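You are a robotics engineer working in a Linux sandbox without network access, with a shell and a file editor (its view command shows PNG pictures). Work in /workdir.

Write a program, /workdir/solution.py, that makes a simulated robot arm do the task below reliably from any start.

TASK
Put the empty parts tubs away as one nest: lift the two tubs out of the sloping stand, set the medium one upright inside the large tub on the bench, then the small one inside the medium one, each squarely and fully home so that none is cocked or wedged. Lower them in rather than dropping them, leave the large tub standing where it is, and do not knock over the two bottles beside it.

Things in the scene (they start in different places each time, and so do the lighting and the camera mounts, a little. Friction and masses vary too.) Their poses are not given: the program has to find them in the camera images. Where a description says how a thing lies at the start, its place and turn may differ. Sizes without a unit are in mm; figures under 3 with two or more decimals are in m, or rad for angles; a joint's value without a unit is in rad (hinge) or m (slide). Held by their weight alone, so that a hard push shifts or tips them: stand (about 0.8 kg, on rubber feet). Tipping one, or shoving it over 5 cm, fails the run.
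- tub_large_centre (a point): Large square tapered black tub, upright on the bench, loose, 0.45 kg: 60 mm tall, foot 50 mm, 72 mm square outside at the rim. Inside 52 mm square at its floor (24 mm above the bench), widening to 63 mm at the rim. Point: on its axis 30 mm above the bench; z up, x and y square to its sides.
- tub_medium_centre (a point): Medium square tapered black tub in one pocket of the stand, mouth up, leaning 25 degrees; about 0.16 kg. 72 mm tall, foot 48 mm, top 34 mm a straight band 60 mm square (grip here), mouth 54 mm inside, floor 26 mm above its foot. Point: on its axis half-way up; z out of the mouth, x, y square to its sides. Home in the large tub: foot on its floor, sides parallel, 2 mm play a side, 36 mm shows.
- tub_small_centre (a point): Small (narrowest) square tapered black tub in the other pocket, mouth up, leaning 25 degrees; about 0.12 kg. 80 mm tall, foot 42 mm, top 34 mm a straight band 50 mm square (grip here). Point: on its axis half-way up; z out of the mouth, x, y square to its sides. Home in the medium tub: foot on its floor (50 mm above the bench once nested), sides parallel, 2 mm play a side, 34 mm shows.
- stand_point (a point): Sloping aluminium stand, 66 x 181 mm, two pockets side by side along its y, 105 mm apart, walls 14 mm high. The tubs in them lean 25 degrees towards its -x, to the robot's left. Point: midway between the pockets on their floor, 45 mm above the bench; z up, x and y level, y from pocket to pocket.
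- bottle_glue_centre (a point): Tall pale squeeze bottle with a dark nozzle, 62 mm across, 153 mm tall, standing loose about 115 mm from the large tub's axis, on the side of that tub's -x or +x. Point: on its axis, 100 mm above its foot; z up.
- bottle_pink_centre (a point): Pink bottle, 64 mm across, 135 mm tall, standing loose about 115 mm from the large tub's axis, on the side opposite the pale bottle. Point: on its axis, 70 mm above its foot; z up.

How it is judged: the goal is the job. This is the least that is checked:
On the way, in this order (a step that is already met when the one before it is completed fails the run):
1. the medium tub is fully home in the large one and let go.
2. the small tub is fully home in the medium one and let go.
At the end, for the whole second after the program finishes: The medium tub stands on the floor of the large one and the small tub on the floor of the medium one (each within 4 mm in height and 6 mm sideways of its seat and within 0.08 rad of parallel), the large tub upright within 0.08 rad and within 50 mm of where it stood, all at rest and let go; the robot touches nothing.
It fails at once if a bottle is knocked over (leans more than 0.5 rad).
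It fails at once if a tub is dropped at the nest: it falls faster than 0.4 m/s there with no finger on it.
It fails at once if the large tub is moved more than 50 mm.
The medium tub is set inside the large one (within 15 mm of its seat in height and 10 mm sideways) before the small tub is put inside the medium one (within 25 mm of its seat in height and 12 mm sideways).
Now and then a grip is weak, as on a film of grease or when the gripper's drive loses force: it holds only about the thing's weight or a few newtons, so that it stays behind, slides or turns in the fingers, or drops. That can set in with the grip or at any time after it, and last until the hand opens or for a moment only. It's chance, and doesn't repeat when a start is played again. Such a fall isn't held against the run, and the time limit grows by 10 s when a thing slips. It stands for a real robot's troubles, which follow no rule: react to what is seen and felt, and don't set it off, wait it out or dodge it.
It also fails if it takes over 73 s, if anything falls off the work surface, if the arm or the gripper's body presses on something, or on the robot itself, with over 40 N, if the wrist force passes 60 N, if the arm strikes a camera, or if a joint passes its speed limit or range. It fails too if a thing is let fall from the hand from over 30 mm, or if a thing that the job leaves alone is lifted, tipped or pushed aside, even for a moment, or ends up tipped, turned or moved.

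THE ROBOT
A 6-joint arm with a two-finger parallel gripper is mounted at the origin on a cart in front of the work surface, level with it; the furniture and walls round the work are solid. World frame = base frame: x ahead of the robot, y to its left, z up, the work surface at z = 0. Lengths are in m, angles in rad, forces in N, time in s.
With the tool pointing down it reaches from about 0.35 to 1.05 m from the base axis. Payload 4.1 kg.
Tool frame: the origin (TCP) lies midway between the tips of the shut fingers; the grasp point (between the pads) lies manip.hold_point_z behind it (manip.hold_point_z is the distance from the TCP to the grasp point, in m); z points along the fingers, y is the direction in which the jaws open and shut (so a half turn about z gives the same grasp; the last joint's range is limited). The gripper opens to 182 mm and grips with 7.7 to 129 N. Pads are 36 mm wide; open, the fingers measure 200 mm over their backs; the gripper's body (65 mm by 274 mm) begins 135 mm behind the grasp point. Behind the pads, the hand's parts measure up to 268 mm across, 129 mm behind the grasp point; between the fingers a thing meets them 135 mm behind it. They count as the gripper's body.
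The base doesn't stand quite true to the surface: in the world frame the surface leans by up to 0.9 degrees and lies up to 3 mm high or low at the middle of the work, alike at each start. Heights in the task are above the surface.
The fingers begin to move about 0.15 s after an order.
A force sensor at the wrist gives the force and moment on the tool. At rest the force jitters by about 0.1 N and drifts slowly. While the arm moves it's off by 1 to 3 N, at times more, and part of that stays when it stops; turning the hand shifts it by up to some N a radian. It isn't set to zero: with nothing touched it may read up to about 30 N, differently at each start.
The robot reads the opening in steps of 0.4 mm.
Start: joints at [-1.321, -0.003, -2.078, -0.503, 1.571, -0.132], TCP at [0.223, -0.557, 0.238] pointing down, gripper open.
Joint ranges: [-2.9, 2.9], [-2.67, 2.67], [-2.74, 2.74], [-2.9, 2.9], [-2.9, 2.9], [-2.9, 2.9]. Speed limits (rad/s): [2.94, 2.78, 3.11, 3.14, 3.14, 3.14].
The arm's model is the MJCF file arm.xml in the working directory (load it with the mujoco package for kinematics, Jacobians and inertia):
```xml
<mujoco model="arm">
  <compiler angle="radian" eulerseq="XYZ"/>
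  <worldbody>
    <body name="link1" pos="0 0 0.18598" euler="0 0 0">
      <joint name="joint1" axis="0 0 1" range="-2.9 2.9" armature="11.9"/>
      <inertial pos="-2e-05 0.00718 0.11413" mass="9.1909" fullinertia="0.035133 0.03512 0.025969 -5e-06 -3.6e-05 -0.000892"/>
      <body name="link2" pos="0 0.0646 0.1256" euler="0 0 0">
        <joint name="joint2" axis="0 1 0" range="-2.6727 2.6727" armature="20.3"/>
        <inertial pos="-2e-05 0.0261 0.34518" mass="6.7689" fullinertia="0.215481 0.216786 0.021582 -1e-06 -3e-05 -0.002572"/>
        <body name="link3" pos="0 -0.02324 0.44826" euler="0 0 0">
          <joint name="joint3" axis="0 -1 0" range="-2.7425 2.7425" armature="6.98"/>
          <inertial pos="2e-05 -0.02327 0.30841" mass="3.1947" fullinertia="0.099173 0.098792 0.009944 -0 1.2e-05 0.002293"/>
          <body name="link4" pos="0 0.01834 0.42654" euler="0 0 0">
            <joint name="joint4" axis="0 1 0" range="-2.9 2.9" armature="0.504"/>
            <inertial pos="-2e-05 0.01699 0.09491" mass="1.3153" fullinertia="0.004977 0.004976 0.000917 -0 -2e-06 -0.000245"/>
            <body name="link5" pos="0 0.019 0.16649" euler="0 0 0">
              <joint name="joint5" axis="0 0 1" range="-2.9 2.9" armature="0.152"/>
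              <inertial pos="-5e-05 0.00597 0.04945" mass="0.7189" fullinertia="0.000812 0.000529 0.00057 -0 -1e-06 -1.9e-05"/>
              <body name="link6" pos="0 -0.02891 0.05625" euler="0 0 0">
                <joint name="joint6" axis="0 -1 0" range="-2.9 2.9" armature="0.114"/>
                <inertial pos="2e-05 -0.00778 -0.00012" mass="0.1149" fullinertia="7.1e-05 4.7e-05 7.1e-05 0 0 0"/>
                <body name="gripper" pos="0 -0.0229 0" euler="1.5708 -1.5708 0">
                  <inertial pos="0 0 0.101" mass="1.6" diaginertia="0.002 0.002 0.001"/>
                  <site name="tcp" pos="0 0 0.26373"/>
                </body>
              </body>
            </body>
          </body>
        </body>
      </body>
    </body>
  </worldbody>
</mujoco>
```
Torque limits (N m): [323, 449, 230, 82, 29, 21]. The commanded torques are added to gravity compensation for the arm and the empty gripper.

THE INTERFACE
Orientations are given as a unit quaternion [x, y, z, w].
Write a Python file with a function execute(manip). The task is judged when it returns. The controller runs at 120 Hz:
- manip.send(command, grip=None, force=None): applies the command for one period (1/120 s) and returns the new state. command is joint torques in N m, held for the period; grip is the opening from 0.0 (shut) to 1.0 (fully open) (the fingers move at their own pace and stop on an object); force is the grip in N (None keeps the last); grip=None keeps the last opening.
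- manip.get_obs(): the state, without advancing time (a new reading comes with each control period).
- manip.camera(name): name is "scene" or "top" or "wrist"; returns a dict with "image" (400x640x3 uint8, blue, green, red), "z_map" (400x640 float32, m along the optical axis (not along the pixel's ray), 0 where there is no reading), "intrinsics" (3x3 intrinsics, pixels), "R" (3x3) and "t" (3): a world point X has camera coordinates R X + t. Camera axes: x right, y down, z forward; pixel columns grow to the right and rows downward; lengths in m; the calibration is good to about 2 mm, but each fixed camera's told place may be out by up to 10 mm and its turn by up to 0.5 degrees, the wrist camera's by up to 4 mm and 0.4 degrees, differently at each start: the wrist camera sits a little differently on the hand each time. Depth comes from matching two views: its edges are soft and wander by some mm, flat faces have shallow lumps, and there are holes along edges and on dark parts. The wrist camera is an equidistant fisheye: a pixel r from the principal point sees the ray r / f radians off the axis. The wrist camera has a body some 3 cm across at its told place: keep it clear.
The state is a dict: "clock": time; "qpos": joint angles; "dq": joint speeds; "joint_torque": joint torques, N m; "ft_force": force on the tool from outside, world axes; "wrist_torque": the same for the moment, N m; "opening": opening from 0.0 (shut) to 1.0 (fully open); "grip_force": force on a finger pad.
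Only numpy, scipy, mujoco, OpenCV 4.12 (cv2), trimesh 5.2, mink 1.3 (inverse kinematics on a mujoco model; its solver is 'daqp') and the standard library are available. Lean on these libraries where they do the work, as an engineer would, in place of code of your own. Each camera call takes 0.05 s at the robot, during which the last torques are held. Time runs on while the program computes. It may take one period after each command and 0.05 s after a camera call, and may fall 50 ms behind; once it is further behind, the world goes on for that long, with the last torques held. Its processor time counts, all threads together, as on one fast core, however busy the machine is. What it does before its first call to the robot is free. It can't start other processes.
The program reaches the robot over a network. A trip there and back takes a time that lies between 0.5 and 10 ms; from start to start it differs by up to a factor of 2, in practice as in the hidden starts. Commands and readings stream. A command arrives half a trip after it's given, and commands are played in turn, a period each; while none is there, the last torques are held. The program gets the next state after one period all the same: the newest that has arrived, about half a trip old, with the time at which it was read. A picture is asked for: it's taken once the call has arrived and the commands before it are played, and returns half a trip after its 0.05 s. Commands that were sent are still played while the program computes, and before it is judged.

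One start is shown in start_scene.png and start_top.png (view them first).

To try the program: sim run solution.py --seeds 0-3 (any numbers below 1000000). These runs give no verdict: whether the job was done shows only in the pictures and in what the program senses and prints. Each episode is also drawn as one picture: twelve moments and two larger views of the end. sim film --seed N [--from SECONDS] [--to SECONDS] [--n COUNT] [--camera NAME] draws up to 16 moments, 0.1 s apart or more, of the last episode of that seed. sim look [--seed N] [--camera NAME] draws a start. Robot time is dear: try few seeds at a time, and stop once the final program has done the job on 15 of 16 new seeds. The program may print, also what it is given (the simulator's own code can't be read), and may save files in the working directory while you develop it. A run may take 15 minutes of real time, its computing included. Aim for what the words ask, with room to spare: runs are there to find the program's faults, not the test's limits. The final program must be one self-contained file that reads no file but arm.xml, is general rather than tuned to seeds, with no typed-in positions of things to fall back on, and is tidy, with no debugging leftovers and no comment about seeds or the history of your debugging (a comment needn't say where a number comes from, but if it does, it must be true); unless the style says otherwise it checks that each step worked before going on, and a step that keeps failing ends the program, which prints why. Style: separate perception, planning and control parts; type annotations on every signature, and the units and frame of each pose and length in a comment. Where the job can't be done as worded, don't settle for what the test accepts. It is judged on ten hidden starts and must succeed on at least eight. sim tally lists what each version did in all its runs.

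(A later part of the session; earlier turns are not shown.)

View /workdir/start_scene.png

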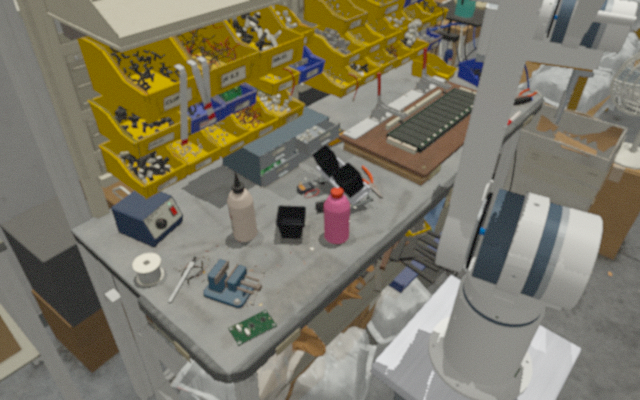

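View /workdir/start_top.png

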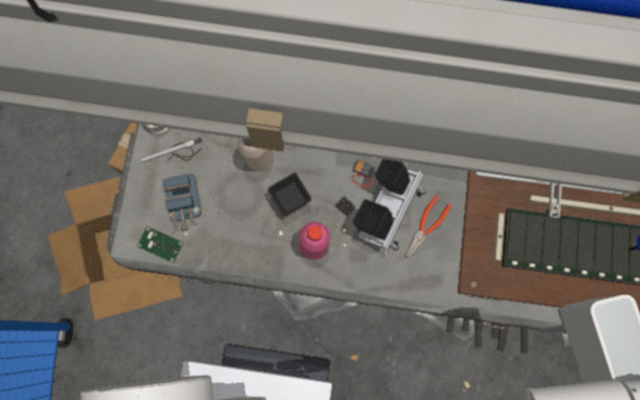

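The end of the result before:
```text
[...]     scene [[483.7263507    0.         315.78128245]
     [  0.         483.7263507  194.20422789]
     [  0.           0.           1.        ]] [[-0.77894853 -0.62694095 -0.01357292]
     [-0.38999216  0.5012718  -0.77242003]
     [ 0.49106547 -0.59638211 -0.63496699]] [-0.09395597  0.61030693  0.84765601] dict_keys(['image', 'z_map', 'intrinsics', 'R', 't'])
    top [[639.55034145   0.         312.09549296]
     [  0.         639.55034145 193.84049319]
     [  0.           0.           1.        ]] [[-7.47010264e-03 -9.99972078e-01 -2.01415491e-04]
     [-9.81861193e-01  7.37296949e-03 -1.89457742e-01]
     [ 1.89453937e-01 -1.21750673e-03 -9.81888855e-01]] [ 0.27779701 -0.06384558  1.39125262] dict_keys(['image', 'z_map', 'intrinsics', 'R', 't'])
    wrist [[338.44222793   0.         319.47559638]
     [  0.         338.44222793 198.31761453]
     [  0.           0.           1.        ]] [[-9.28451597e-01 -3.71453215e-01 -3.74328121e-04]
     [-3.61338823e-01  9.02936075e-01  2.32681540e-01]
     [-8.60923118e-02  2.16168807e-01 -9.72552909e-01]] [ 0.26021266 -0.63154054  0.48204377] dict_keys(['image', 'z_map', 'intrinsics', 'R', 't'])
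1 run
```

```bash
cd /workdir; python -c "
import cv2,numpy as np,pickle
im=[cv2.imread(f'pics/look_{i}.png') for i in range(1,6)]
print([i.shape for i in im])
cv2.imwrite('a.png',np.vstack([np.hstack(im[:2]),np.hstack(im[2:4])]))
d=pickle.load(open('data/g0.pkl','rb'))
rows=[]
for c in ('scene','top','wrist'):
    z=d[c]['z_map']; v=cv2.applyColorMap(np.clip((z-np.percentile(z[z>0],2))/(np.percentile(z[z>0],80)-np.percentile(z[z>0],2))*255,0,255).astype('u1'),cv2.COLORMAP_TURBO); v[z==0]=0
    rows.append(np.hstack([d[c]['image'],v]))
cv2.imwrite('b.png',np.vstack(rows))
"
```

View /workdir/a.png

View /workdir/b.png

```text
[(400, 640, 3), (400, 640, 3), (400, 640, 3), (400, 640, 3), (400, 640, 3)]
```

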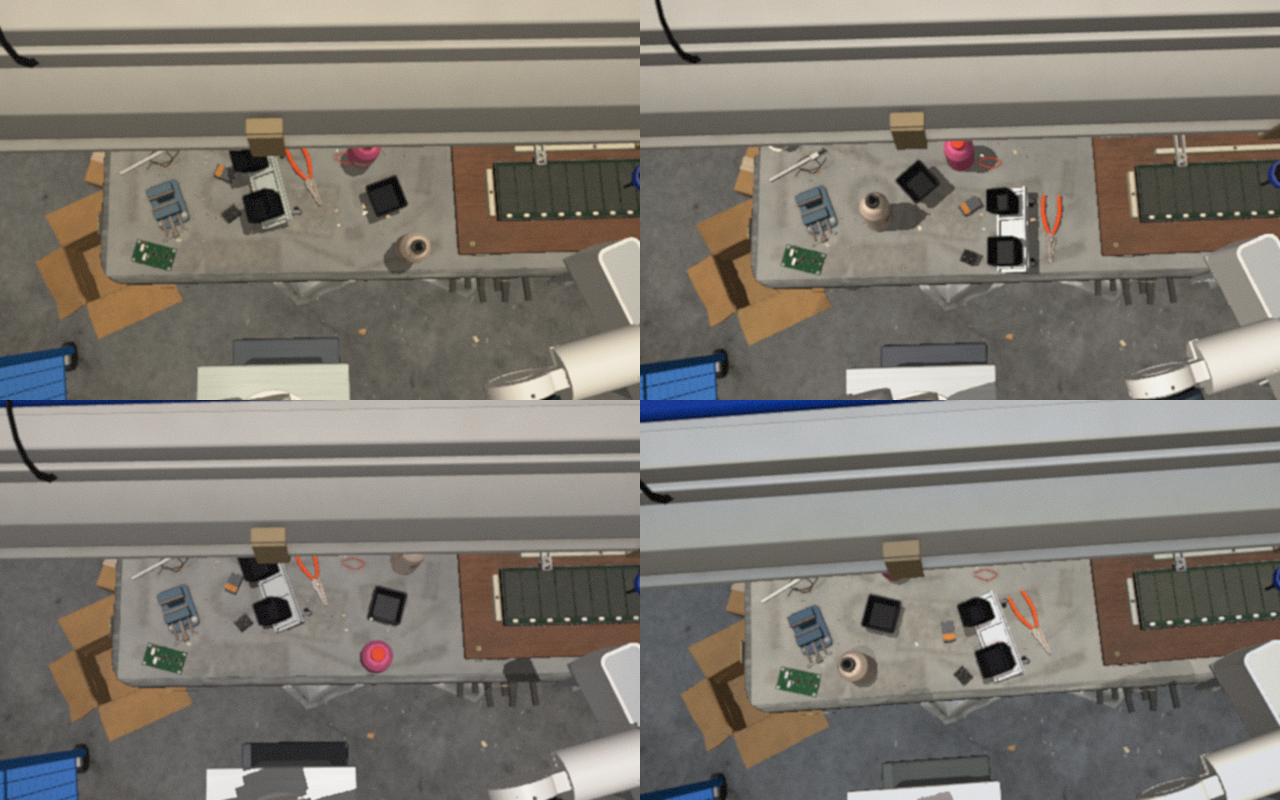

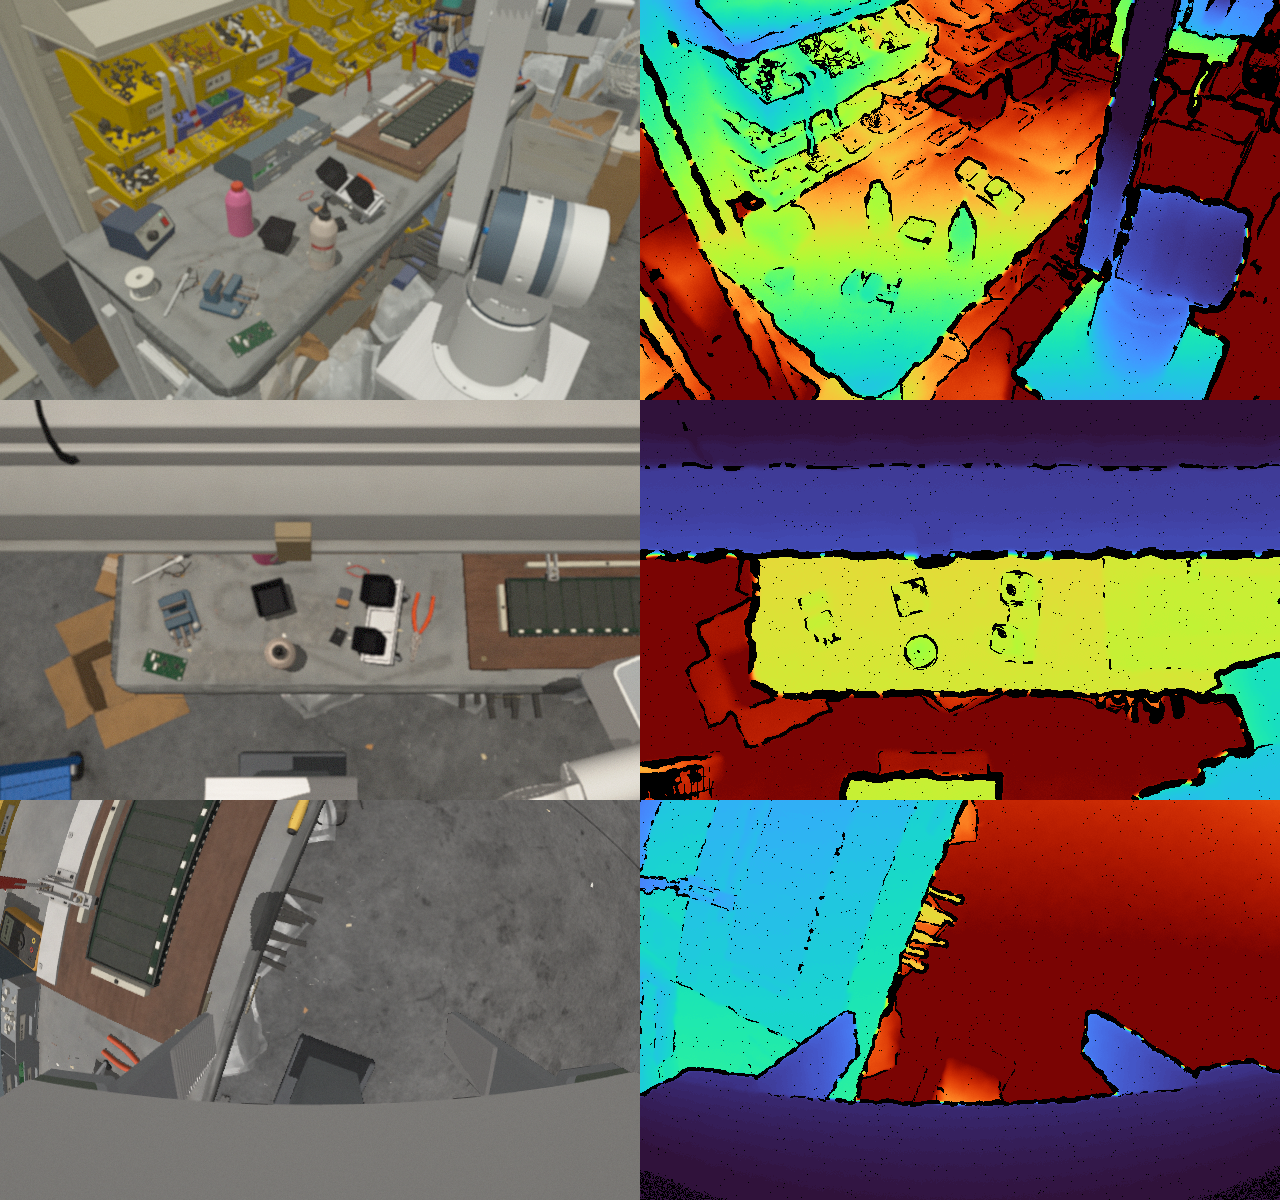

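```bash
cd /workdir; cat > util.py <<'E'
import numpy as np, cv2, pickle, mujoco
def cloud(c,fish=False):
    K=c['intrinsics']; z=c['z_map']; v,u=np.mgrid[:400,:640]
    x=(u-K[0,2])/K[0,0]; y=(v-K[1,2])/K[1,1]
    if fish:
        r=np.hypot(x,y)+1e-9; s=np.tan(np.minimum(r,1.5))/r; x=x*s;y=y*s
    P=np.stack([x*z,y*z,z],-1)
    return (P-c['t'])@c['R'], z>0
def plot(P,col,ax,lo,hi,res,order=None):
    W=int((hi[0]-lo[0])/res);H=int((hi[1]-lo[1])/res)
    im=np.full((H,W,3),255,'u1')
    if order is not None: i=np.argsort(order);P=P[i];col=col[i]
    u=((P[:,ax[0]]-lo[0])/res).astype(int); v=((hi[1]-P[:,ax[1]])/res).astype(int)
    k=(u>=0)&(u<W-1)&(v>=0)&(v<H-1)
    for a in(0,1):
        for b in (0,1): im[v[k]+a,u[k]+b]=col[k]
    for g in np.arange(np.ceil(lo[0]*10),hi[0]*10)/10:
        x=int((g-lo[0])/res); cv2.line(im,(x,0),(x,H),(255,150,0),1); cv2.putText(im,'%.1f'%g,(x,12),0,.4,(0,0,255))
    for g in np.arange(np.ceil(lo[1]*10),hi[1]*10)/10:
        y=int((hi[1]-g)/res); cv2.line(im,(0,y),(W,y),(255,150,0),1); cv2.putText(im,'%.1f'%g,(0,y),0,.4,(0,0,255))
    return im
E
python -c "
from util import *
d=pickle.load(open('data/g0.pkl','rb'))
Ps=[];Cs=[]
for c in('scene','top'):
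    P,m=cloud(d[c]);Ps.append(P[m]);Cs.append(d[c]['image'][m])
P=np.vstack(Ps);C=np.vstack(Cs)
k=(abs(P[:,1])<.45)
a=plot(P[k],C[k],(0,2),(-.1,-.1),(1.3,1.3),.002)
k=P[:,2]<.5
b=plot(P[k],C[k],(0,1),(-.1,-.7),(1.3,.7),.002,P[k,2])
cv2.imwrite('a.png',np.hstack([a,b]))
m=mujoco.MjModel.from_xml_path('arm.xml');D=mujoco.MjData(m);D.qpos[:]=d['obs']['qpos'];mujoco.mj_forward(m,D)
R=D.site_xmat[0].reshape(3,3);p=D.site_xpos[0];print(R,p,D.xpos)
w=d['wrist'];print(R.T@w['R'].T, R.T@(-w['R'].T@w['t']-p))
P,mm=cloud(w,True);Q=(P[mm]-p)@R;Cc=w['image'][mm];k=np.linalg.norm(Q,axis=1)<.3
cv2.imwrite('b.png',np.hstack([plot(Q[k],Cc[k],(1,2),(-.2,-.3),(.2,.1),.0006),plot(Q[k],Cc[k],(0,2),(-.2,-.3),(.2,.1),.0006)]))
"
```

View /workdir/a.png

View /workdir/b.png

```text
Traceback (most recent call last):
  File "<string>", line 12, in <module>
    cv2.imwrite('a.png',np.hstack([a,b]))
                        ~~~~~~~~~^^^^^^^
ValueError: all the input array dimensions except for the concatenation axis must match exactly, but along dimension 0, the array at index 0 has size 700 and the array at index 1 has size 699
```

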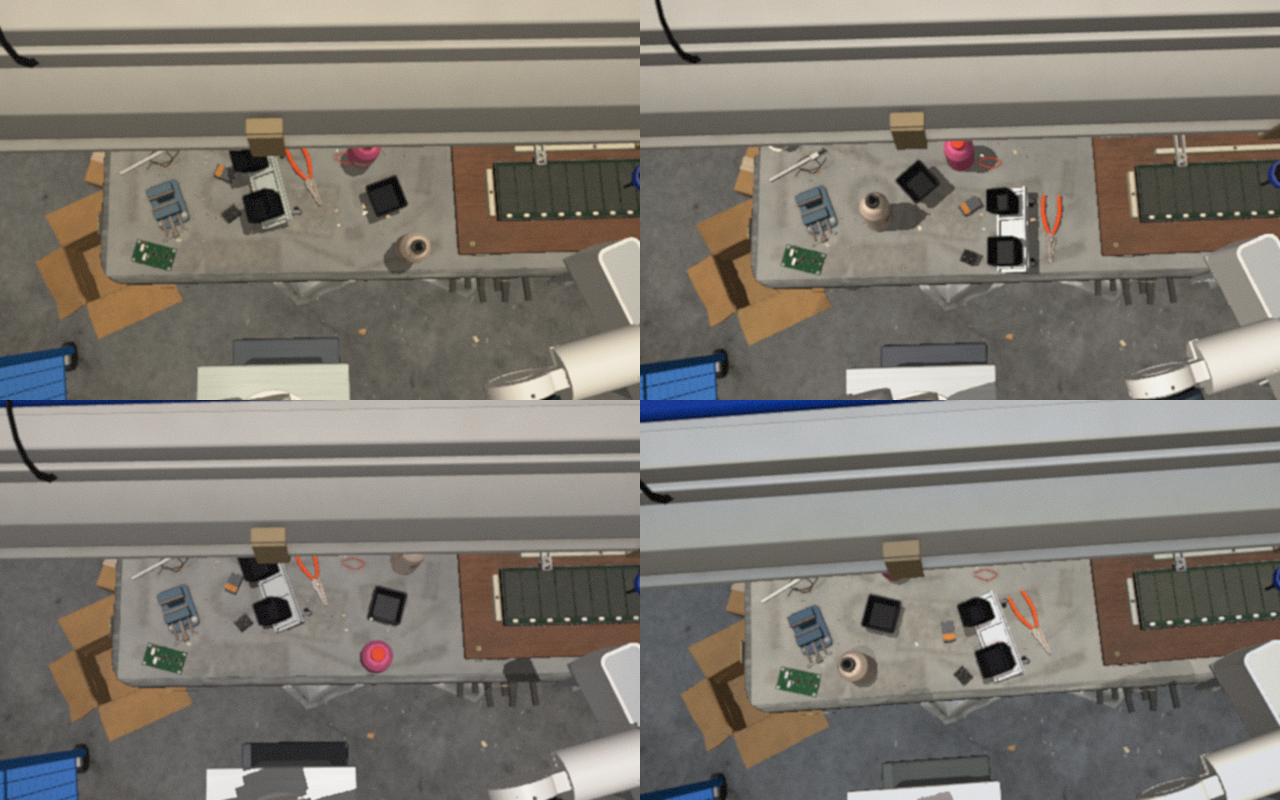

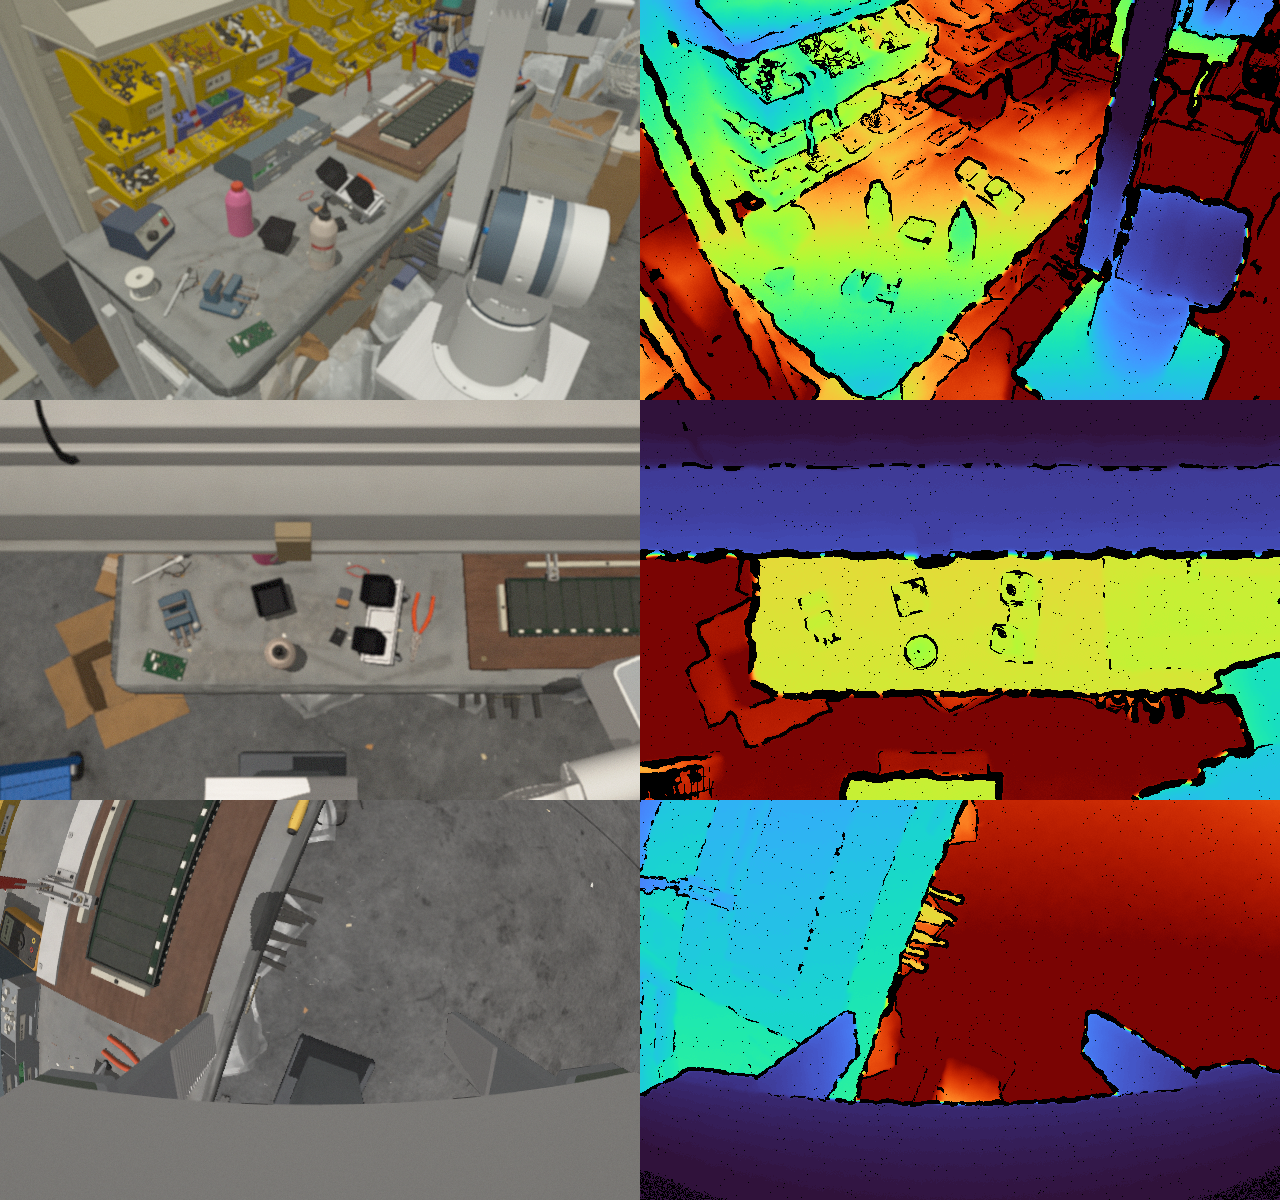

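```bash
cd /workdir; sed -i 's/W=int((hi\[0\]-lo\[0\])\/res);H=int((hi\[1\]-lo\[1\])\/res)/W=round((hi[0]-lo[0])\/res);H=round((hi[1]-lo[1])\/res)/' util.py
python -c "
from util import *
d=pickle.load(open('data/g0.pkl','rb'))
Ps=[];Cs=[]
for c in('scene','top'):
    P,m=cloud(d[c]);Ps.append(P[m]);Cs.append(d[c]['image'][m])
P=np.vstack(Ps);C=np.vstack(Cs)
k=(abs(P[:,1])<.45)
a=plot(P[k],C[k],(0,2),(-.1,-.1),(1.3,1.3),.002)
k=P[:,2]<.5
b=plot(P[k],C[k],(0,1),(-.1,-.7),(1.3,.7),.002,P[k,2])
cv2.imwrite('a.png',np.hstack([a,b]))
m=mujoco.MjModel.from_xml_path('arm.xml');D=mujoco.MjData(m);D.qpos[:]=d['obs']['qpos'];mujoco.mj_forward(m,D)
R=D.site_xmat[0].reshape(3,3);p=D.site_xpos[0];print(R,p,D.xpos)
w=d['wrist'];print(R.T@w['R'].T, R.T@(-w['R'].T@w['t']-p))
P,mm=cloud(w,True);Q=(P[mm]-p)@R;Cc=w['image'][mm];k=np.linalg.norm(Q,axis=1)<.3
cv2.imwrite('b.png',np.hstack([plot(Q[k],Cc[k],(1,2),(-.2,-.3),(.2,.1),.0006),plot(Q[k],Cc[k],(0,2),(-.2,-.3),(.2,.1),.0006)]))
"
```

View /workdir/a.png

View /workdir/b.png

```text
[[ 3.71656797e-01 -9.28370132e-01 -3.51546610e-04]
 [-9.28369109e-01 -3.71656914e-01  1.39144367e-03]
 [-1.42242947e-03 -1.90774485e-04 -9.99998970e-01]] [ 0.22290005 -0.55655215  0.23776699] [[ 0.          0.          0.        ]
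 [ 0.          0.          0.18598   ]
 [ 0.06260311  0.01593772  0.31158   ]
 [ 0.03975416  0.01148985  0.75983804]
 [ 0.14964546 -0.34582419  0.55362623]
 [ 0.2091335  -0.50247998  0.55338737]
 [ 0.22300089 -0.55695095  0.5243967 ]
 [ 0.22299276 -0.55691912  0.50149672]]
[[-2.19124111e-04 -9.72882962e-01 -2.31297848e-01]
 [ 9.99999959e-01 -1.70654414e-04 -2.29562578e-04]
 [ 1.83865522e-04 -2.31297888e-01  9.72882960e-01]] [ 0.08313692 -0.00681657 -0.24439398]
```

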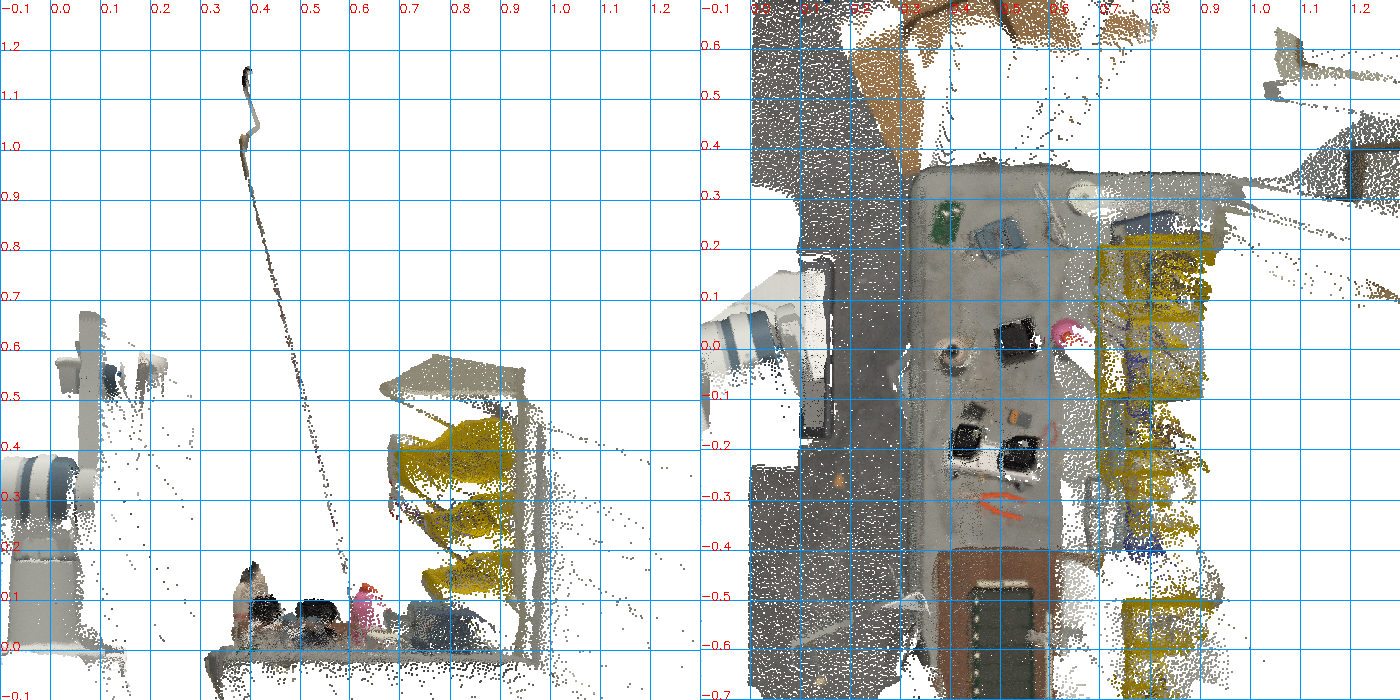

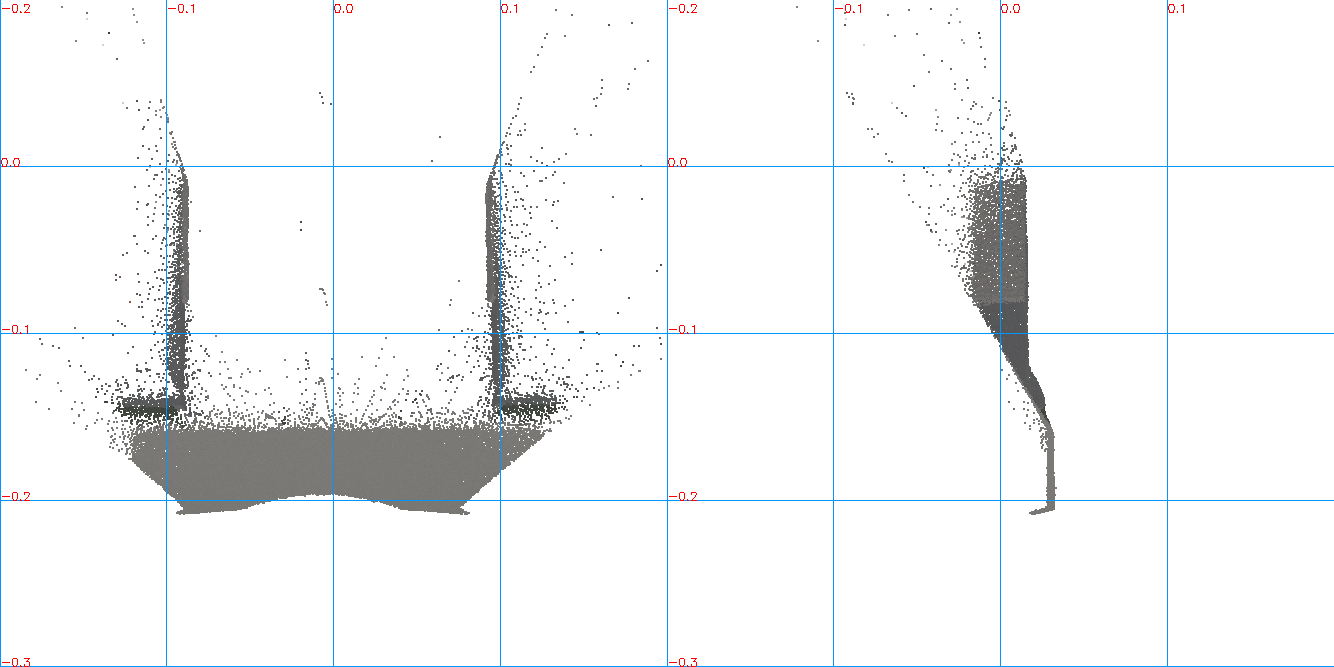

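```bash
cd /workdir; cat > probe.py <<'E'
import numpy as np, pickle, time, os, mujoco
from scipy.spatial.transform import Rotation as Rot
m=mujoco.MjModel.from_xml_path('arm.xml');D=mujoco.MjData(m)
def fk(q):
    D.qpos[:]=q;mujoco.mj_kinematics(m,D);mujoco.mj_comPos(m,D);return D.site_xpos[0].copy(),D.site_xmat[0].reshape(3,3).copy()
def ik(p,R,q):
    q=q.copy();J=np.zeros((6,6))
    for i in range(60):
        a,B=fk(q);e=np.r_[p-a,Rot.from_matrix(R@B.T).as_rotvec()]
        if np.linalg.norm(e)<1e-6:break
        mujoco.mj_jacSite(m,D,J[:3],J[3:],0);d=np.linalg.solve(J,e);q+=d*min(1,.3/abs(d).max())
    return q
def down(yaw): return Rot.from_euler('z',yaw).as_matrix()@np.diag([1,-1,-1.])
def execute(manip):
    o=manip.get_obs(); d={'obs':o,'views':[]};log=[]
    for c in ('scene','top','wrist'): d[c]=manip.camera(c)
    S={'o':o,'I':np.zeros(6),'q':o['qpos'].copy()}
    M=np.zeros((6,6))
    def step(q,v,a,grip=None):
        o=S['o'];D.qpos[:]=o['qpos'];D.qvel[:]=v;m.opt.gravity[:]=0;mujoco.mj_forward(m,D);mujoco.mj_fullM(m,D,M) if False else None
        for i in range(6):
            e=np.zeros(6);e[i]=1;r=np.zeros(6);mujoco.mj_mulM(m,D,r,e);M[:,i]=r
        e=q-o['qpos'];w=25.
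        S['I']+=M@e*w*w*5/120
        tau=M@(a+w*w*e+1.6*w*(v-o['dq']))+D.qfrc_bias+S['I']
        S['o']=manip.send(tau,grip)
        log.append(np.r_[o['clock'],q,v,a,o['qpos'],o['dq'],tau,o['ft_force'],o['opening'],o['joint_torque'],o['wrist_torque']])
    def move(q1,T,grip=None):
        q0=S['q'];n=int(T*120)
        for i in range(n):
            s=(i+1)/n;step(q0+(q1-q0)*(10*s**3-15*s**4+6*s**5),(q1-q0)*(30*s**2-60*s**3+30*s**4)/T,(q1-q0)*(60*s-180*s**2+120*s**3)/T/T,grip)
        S['q']=q1
    def look(p,yaw,T,grip=None):
        move(ik(np.array(p),down(yaw),S['q']),T,grip);move(S['q'],.5)
        d['views'].append((S['o'],manip.camera('wrist')))
    move(S['q'],.1)
    look([.40,-.08,.30],0,2)
    look([.44,.05,.21],0,1.2,.5)
    look([.44,-.2,.21],0,1.2,.3)
    look([.46,-.14,.21],1.57,1.7,0.)
    look([.46,-.02,.21],1.0,1.2,1.)
    t=time.process_time()
    while time.process_time()-t<1: pass
    move(S['q'],.5)
    d['log']=np.array(log)
    pickle.dump(d,open('data/p%d.pkl'%len([f for f in os.listdir('data') if f[0]=='p']),'wb'))
E
sim run probe.py --seeds 0-1
python -c "
from util import *
np.set_printoptions(precision=4,suppress=True,linewidth=150)
d=pickle.load(open('data/p0.pkl','rb'))
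rows=[]
for o,c in d['views'][:4]:
    P,m=cloud(c,True); v=cv2.applyColorMap(np.clip((P[...,2]+.01)/.14*255,0,255).astype('u1'),cv2.COLORMAP_TURBO); v[~m]=0
    rows.append(np.hstack([c['image'],v])[:310])
cv2.imwrite('a.png',np.vstack(rows))
import matplotlib
"
```

View /workdir/a.png

```text
seed 0: ran (12.9 s, 0.79 s of it while the program computed)
  peaks (forces smoothed over 0.04 s; joint_speed as a share of its limit): {'wrist_N': 2.04, 'joint_speed': 0.51}
seed 1: ran (12.94 s, 0.83 s of it while the program computed)
  peaks (forces smoothed over 0.04 s; joint_speed as a share of its limit): {'wrist_N': 2.01, 'joint_speed': 0.51}
seed 0 drawn, picture: /workdir/pics/film_3_0.png
seed 1 drawn, picture: /workdir/pics/film_3_1.png
2 run
Traceback (most recent call last):
  File "<string>", line 10, in <module>
    import matplotlib
ModuleNotFoundError: No module named 'matplotlib'
```

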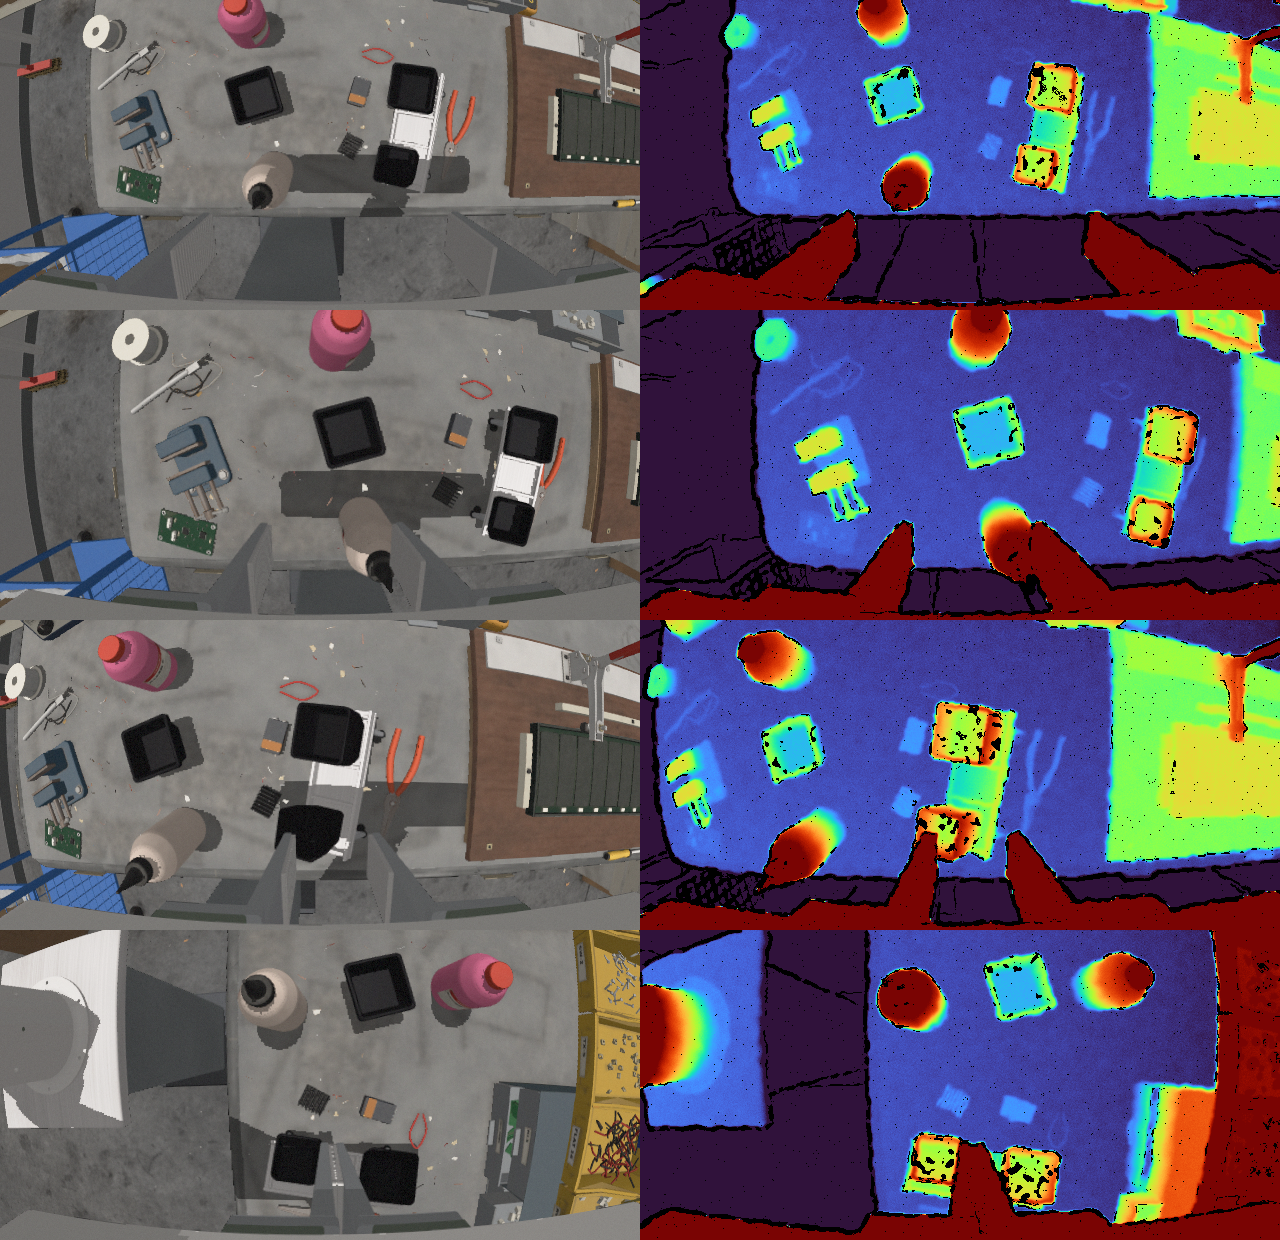

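```bash
cd /workdir; cat >> util.py <<'E'
np.set_printoptions(precision=4,suppress=True,linewidth=170)
def curves(t,sets,W=1300,H=170):
    out=[];cols=[(255,0,0),(0,160,0),(0,0,255),(200,150,0),(200,0,200),(0,0,0)]
    for name,Y in sets:
        Y=Y.reshape(len(t),-1);im=np.full((H,W,3),255,'u1');lo,hi=Y.min(),Y.max()+1e-9
        x=(t-t[0])/(t[-1]-t[0])*(W-1)
        for s in np.arange(np.ceil(t[0]),t[-1]):
            X=int((s-t[0])/(t[-1]-t[0])*(W-1));cv2.line(im,(X,0),(X,H),(225,225,225));cv2.putText(im,'%d'%s,(X,H-3),0,.35,(0,0,0))
        y0=int(hi/(hi-lo)*(H-1));cv2.line(im,(0,y0),(W,y0),(200,200,200))
        for j in range(Y.shape[1]): cv2.polylines(im,[np.c_[x,(hi-Y[:,j])/(hi-lo)*(H-1)].astype('i4')],0,cols[j%6])
        cv2.putText(im,'%s %.4g..%.4g'%(name,lo,hi),(5,14),0,.5,(0,0,0));im[-1]=0;out.append(im)
    return np.vstack(out)
E
python -c "
from util import *
d=pickle.load(open('data/p0.pkl','rb'));L=d['log'];t=L[:,0]
q,v,a,qq,dq,tau=[L[:,1+6*i:7+6*i] for i in range(6)]
cv2.imwrite('b.png',curves(t,[('v',v),('err',q-qq),('verr',v-dq),('tau123',tau[:,:3]),('tau456',tau[:,3:]),('F',L[:,37:40]-L[0,37:40]),('open',L[:,40])]))
m=mujoco.MjModel.from_xml_path('arm.xml');D=mujoco.MjData(m);m.opt.gravity[:]=0
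ff=[]
for i in range(len(t)):
    D.qpos[:]=q[i];D.qvel[:]=v[i];D.qacc[:]=a[i];mujoco.mj_inverse(m,D);ff.append(D.qfrc_inverse.copy())
r=tau-np.array(ff)
for j in range(6):
    k=abs(v[:,j])>.03
    if k.sum()>10:
        A=np.c_[np.sign(v[k,j]),v[k,j],np.ones(k.sum()),a[k,j]];x=np.linalg.lstsq(A,r[k,j],rcond=None)[0];print(j,x,(A@x-r[k,j]).std())
print(qq[-110:-70].std(0),dq[-110:-70].std(0))
rows=[]
for (i,u,v) in((1,350,122),(2,330,115),(2,310,210),(1,525,125),(2,155,128)):
    c=d['views'][i][1];im=c['image'][v-50:v+50,u-50:u+50];P,mm=cloud(c,True)
    z=cv2.applyColorMap(np.clip((P[...,2]+.01)/.14*255,0,255).astype('u1'),cv2.COLORMAP_TURBO);z[~mm]=0
    rows.append(cv2.resize(np.vstack([np.clip(im*2.5,0,255).astype('u1'),z[v-50:v+50,u-50:u+50]]),None,fx=3.5,fy=3.5,interpolation=0))
cv2.imwrite('a.png',np.hstack(rows))
"
```

View /workdir/a.png

View /workdir/b.png

```text
0 [30.7703 33.6531 -0.2578  0.3747] 1.3855158616543164
1 [23.3066 28.1993 -0.1972  0.9325] 1.3836821361631448
2 [19.2422 13.9167  0.0622  0.5483] 1.0339735816283713
3 [ 5.1551  4.1997  0.198  -0.5321] 1.3432619463340454
5 [ 1.0453  0.6499 -0.0337 -0.016 ] 0.3055369744456277
[0. 0. 0. 0. 0. 0.] [0.0007 0.0006 0.0009 0.0007 0.0009 0.0009]
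```

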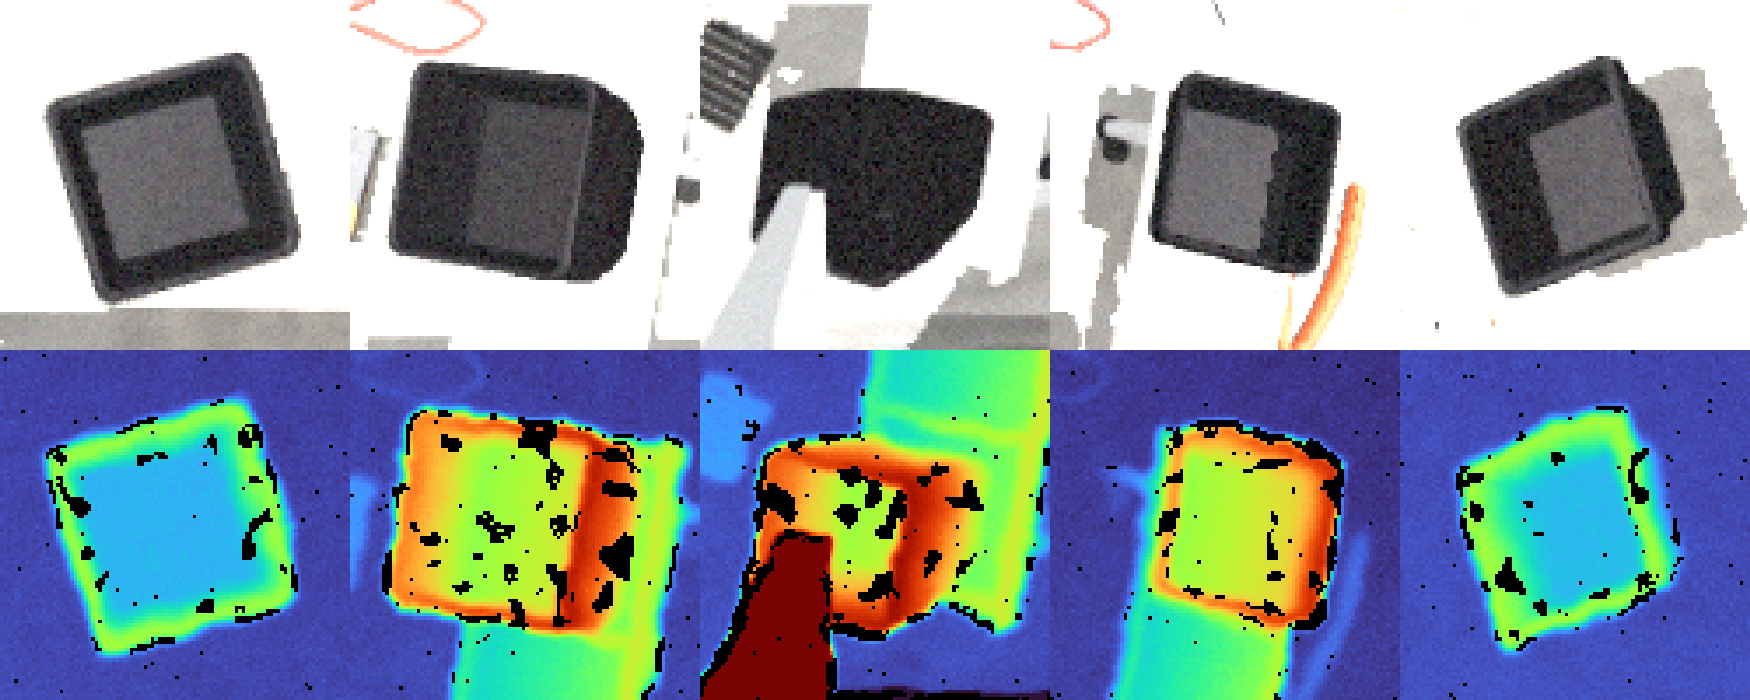

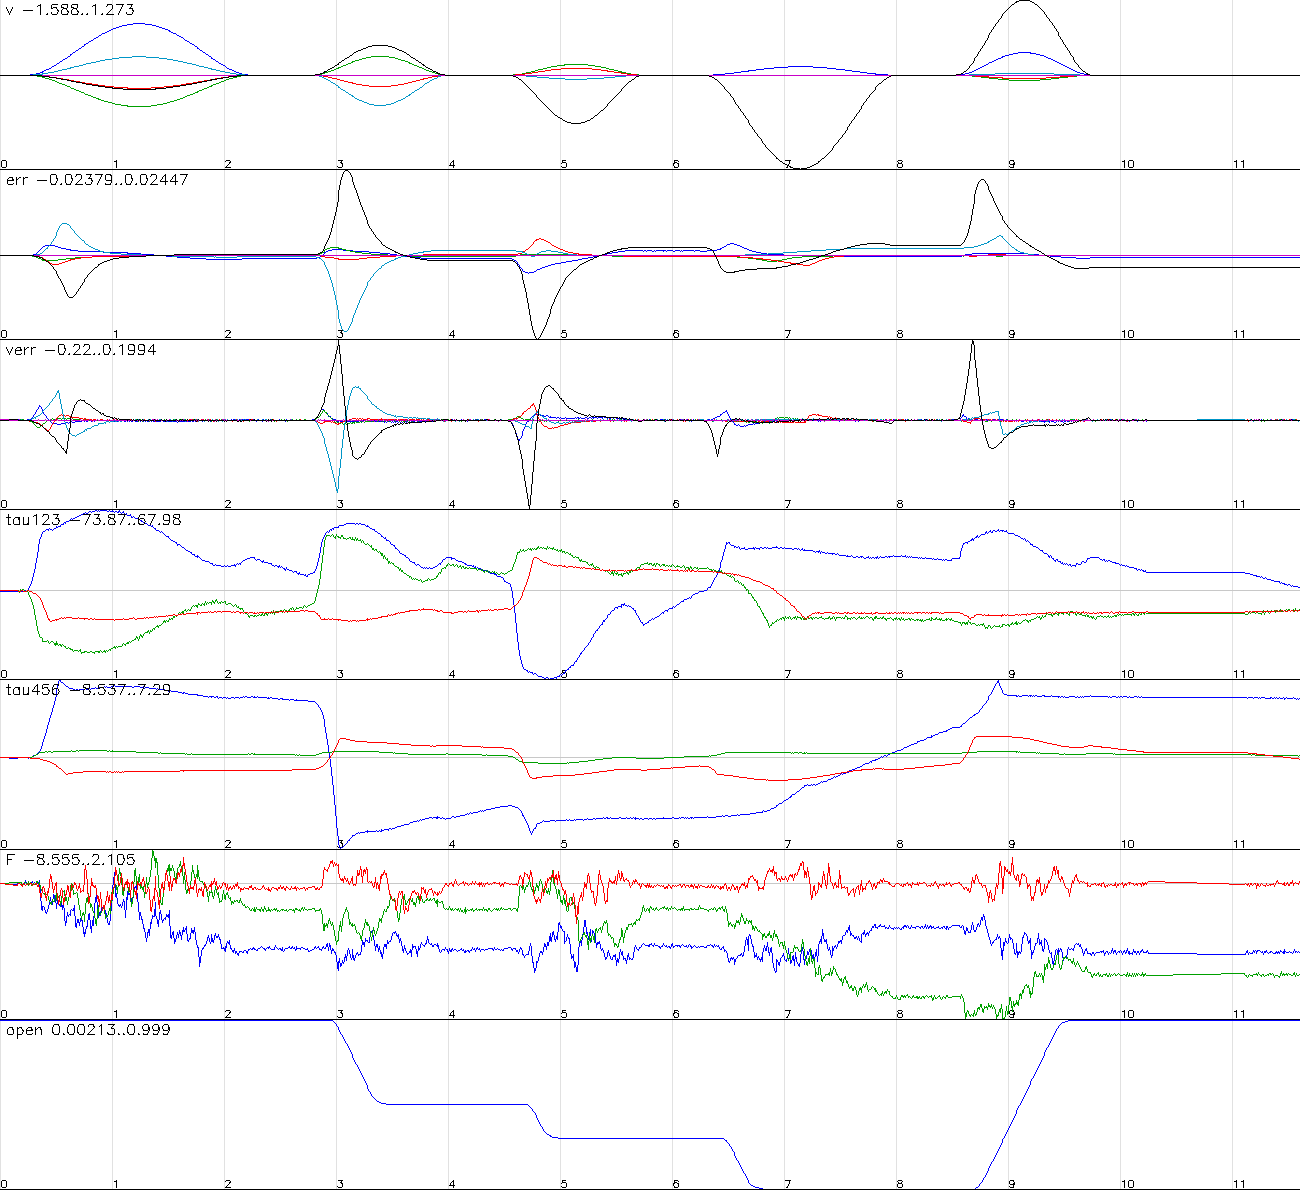

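```bash
cd /workdir; rm pics/look_*; for s in 5 6 7 8 9 10 11 12 13 14 15 16; do sim look --seed $s --camera top; done >l.txt; python -c "
from util import *
fs=[l.split()[-1] for l in open('l.txt')]
im=[cv2.imread(f)[110:320,110:500] for f in fs]
cv2.imwrite('a.png',np.vstack([np.hstack(im[i:i+4]) for i in (0,4,8)]))
m=mujoco.MjModel.from_xml_path('arm.xml');D=mujoco.MjData(m);m.opt.gravity[:]=0
for f in ('p0','p1'):
  d=pickle.load(open(f'data/{f}.pkl','rb'));L=d['log'];t=L[:,0]
  q,v,a,qq,dq,tau=[L[:,1+6*i:7+6*i] for i in range(6)]
  ff=[]
  for i in range(len(t)):
    D.qpos[:]=q[i];D.qvel[:]=v[i];D.qacc[:]=a[i];mujoco.mj_inverse(m,D);ff.append(D.qfrc_inverse.copy())
  r=tau-np.array(ff)
  for j in range(6):
    k=(abs(dq[:,j])>.02)&(abs(dq[:,j]-v[:,j])<.02)
    if k.sum()>10:
        A=np.c_[np.sign(v[k,j]),v[k,j],np.ones(k.sum())];x=np.linalg.lstsq(A,r[k,j],rcond=None)[0];print(j,x,(A@x-r[k,j]).std())
  for o,c in d['views']:
    D.qpos[:]=o['qpos'];mujoco.mj_forward(m,D);R=D.site_xmat[0].reshape(3,3);p=D.site_xpos[0]
    P,mm=cloud(c,True);k=mm&(abs(P[...,2])<.012)&(P[...,0]>.34)&(P[...,0]<.66)&(abs(P[...,1])<.33);X=P[k]
    for th in(.01,.004,.002):
        x=np.linalg.lstsq(np.c_[X[:,0]-.5,X[:,1],np.ones(len(X))],X[:,2],rcond=None)[0];e=np.c_[X[:,0]-.5,X[:,1],np.ones(len(X))]@x-X[:,2];X=X[abs(e)<th]
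    Q=(P[mm]-p)@R;w=o['opening']*.091;k2=(abs(Q[:,0])<.012)&(Q[:,2]>-.07)&(Q[:,2]<-.02)
    ys=[np.median(Q[k2&(abs(Q[:,1]-s*w)<.01),1])-s*w for s in(-1,1)]
    k3=(abs(Q[:,1])<.08)&(Q[:,2]<-.17)&(Q[:,2]>-.19)
    g=c['image'].max(2)
    print(R.T@(-c['R'].T@c['t']-p),'plane',x,e.std().round(4),'fing',np.array(ys),np.median(Q[k3,0]).round(4),np.percentile(g[k],[1,5,50]))
"
```

View /workdir/a.png

```text
0 [30.5804 33.924  -0.2058] 1.0769001151289936
1 [23.2086 28.4984 -0.1862] 1.4235057182988435
2 [19.0337 15.1556  0.0484] 0.7454689119152541
3 [ 5.7969  2.2406 -0.0136] 0.1813749686474817
5 [1.1912 0.5042 0.0015] 0.033387458793985664
[ 0.0831 -0.0068 -0.2444] plane [-0.0133  0.0069  0.0008] 0.0012 fing [0.0022 0.0024] 0.03 [ 62.  69. 131.]
[ 0.0831 -0.0068 -0.2444] plane [-0.0137  0.0074  0.0001] 0.0012 fing [0.0025 0.0019] 0.03 [ 52.  67. 129.]
[ 0.0831 -0.0068 -0.2444] plane [-0.0136  0.0071  0.0016] 0.0011 fing [0.0028 0.0021] 0.03 [ 61.  73. 136.]
[ 0.0831 -0.0068 -0.2444] plane [-0.0158 -0.0019 -0.0001] 0.001 fing [-0.0076 -0.008 ] 0.03 [ 61.  68. 129.]
[ 0.0831 -0.0068 -0.2444] plane [-0.0171  0.0029  0.0003] 0.0011 fing [0.0026 0.0024] 0.03 [ 52.  64. 124.]
0 [30.4874 34.053  -0.1729] 1.010170892419842
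1 [23.2046 28.5297 -0.1629] 1.4175425585005386
2 [19.0049 15.1705  0.0172] 0.7231121267220648
3 [ 5.7874  2.2734 -0.0152] 0.1688927878857481
5 [1.1905 0.5047 0.0018] 0.03167220387550012
[ 0.0831 -0.0068 -0.2444] plane [-0.0131  0.0036 -0.0005] 0.0013 fing [-0.0013 -0.0015] 0.0305 [ 77.  88. 151.]
[ 0.0831 -0.0068 -0.2444] plane [-0.014   0.0033 -0.0006] 0.0012 fing [-0.0009 -0.0015] 0.0305 [ 48.  83. 152.]
[ 0.0831 -0.0068 -0.2444] plane [-0.013   0.0038 -0.0001] 0.0011 fing [-0.0013 -0.0013] 0.0305 [ 76.  88. 154.]
[ 0.0831 -0.0068 -0.2444] plane [-0.0109 -0.0017 -0.0008] 0.0011 fing [0.0097 0.0093] 0.0305 [ 86.  92. 156.]
[ 0.0831 -0.0068 -0.2444] plane [-0.0138  0.0003 -0.0005] 0.0012 fing [-0.0012 -0.0014] 0.0305 [ 79.  89. 159.]
```

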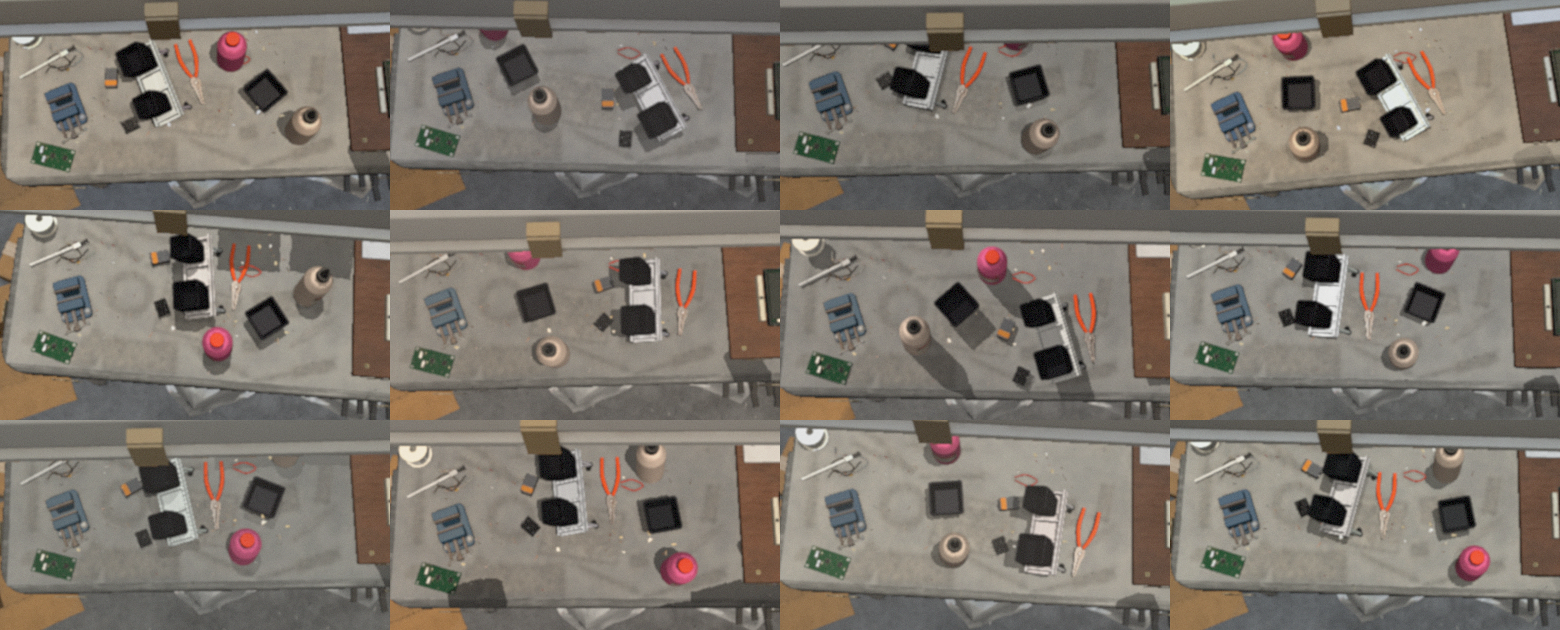

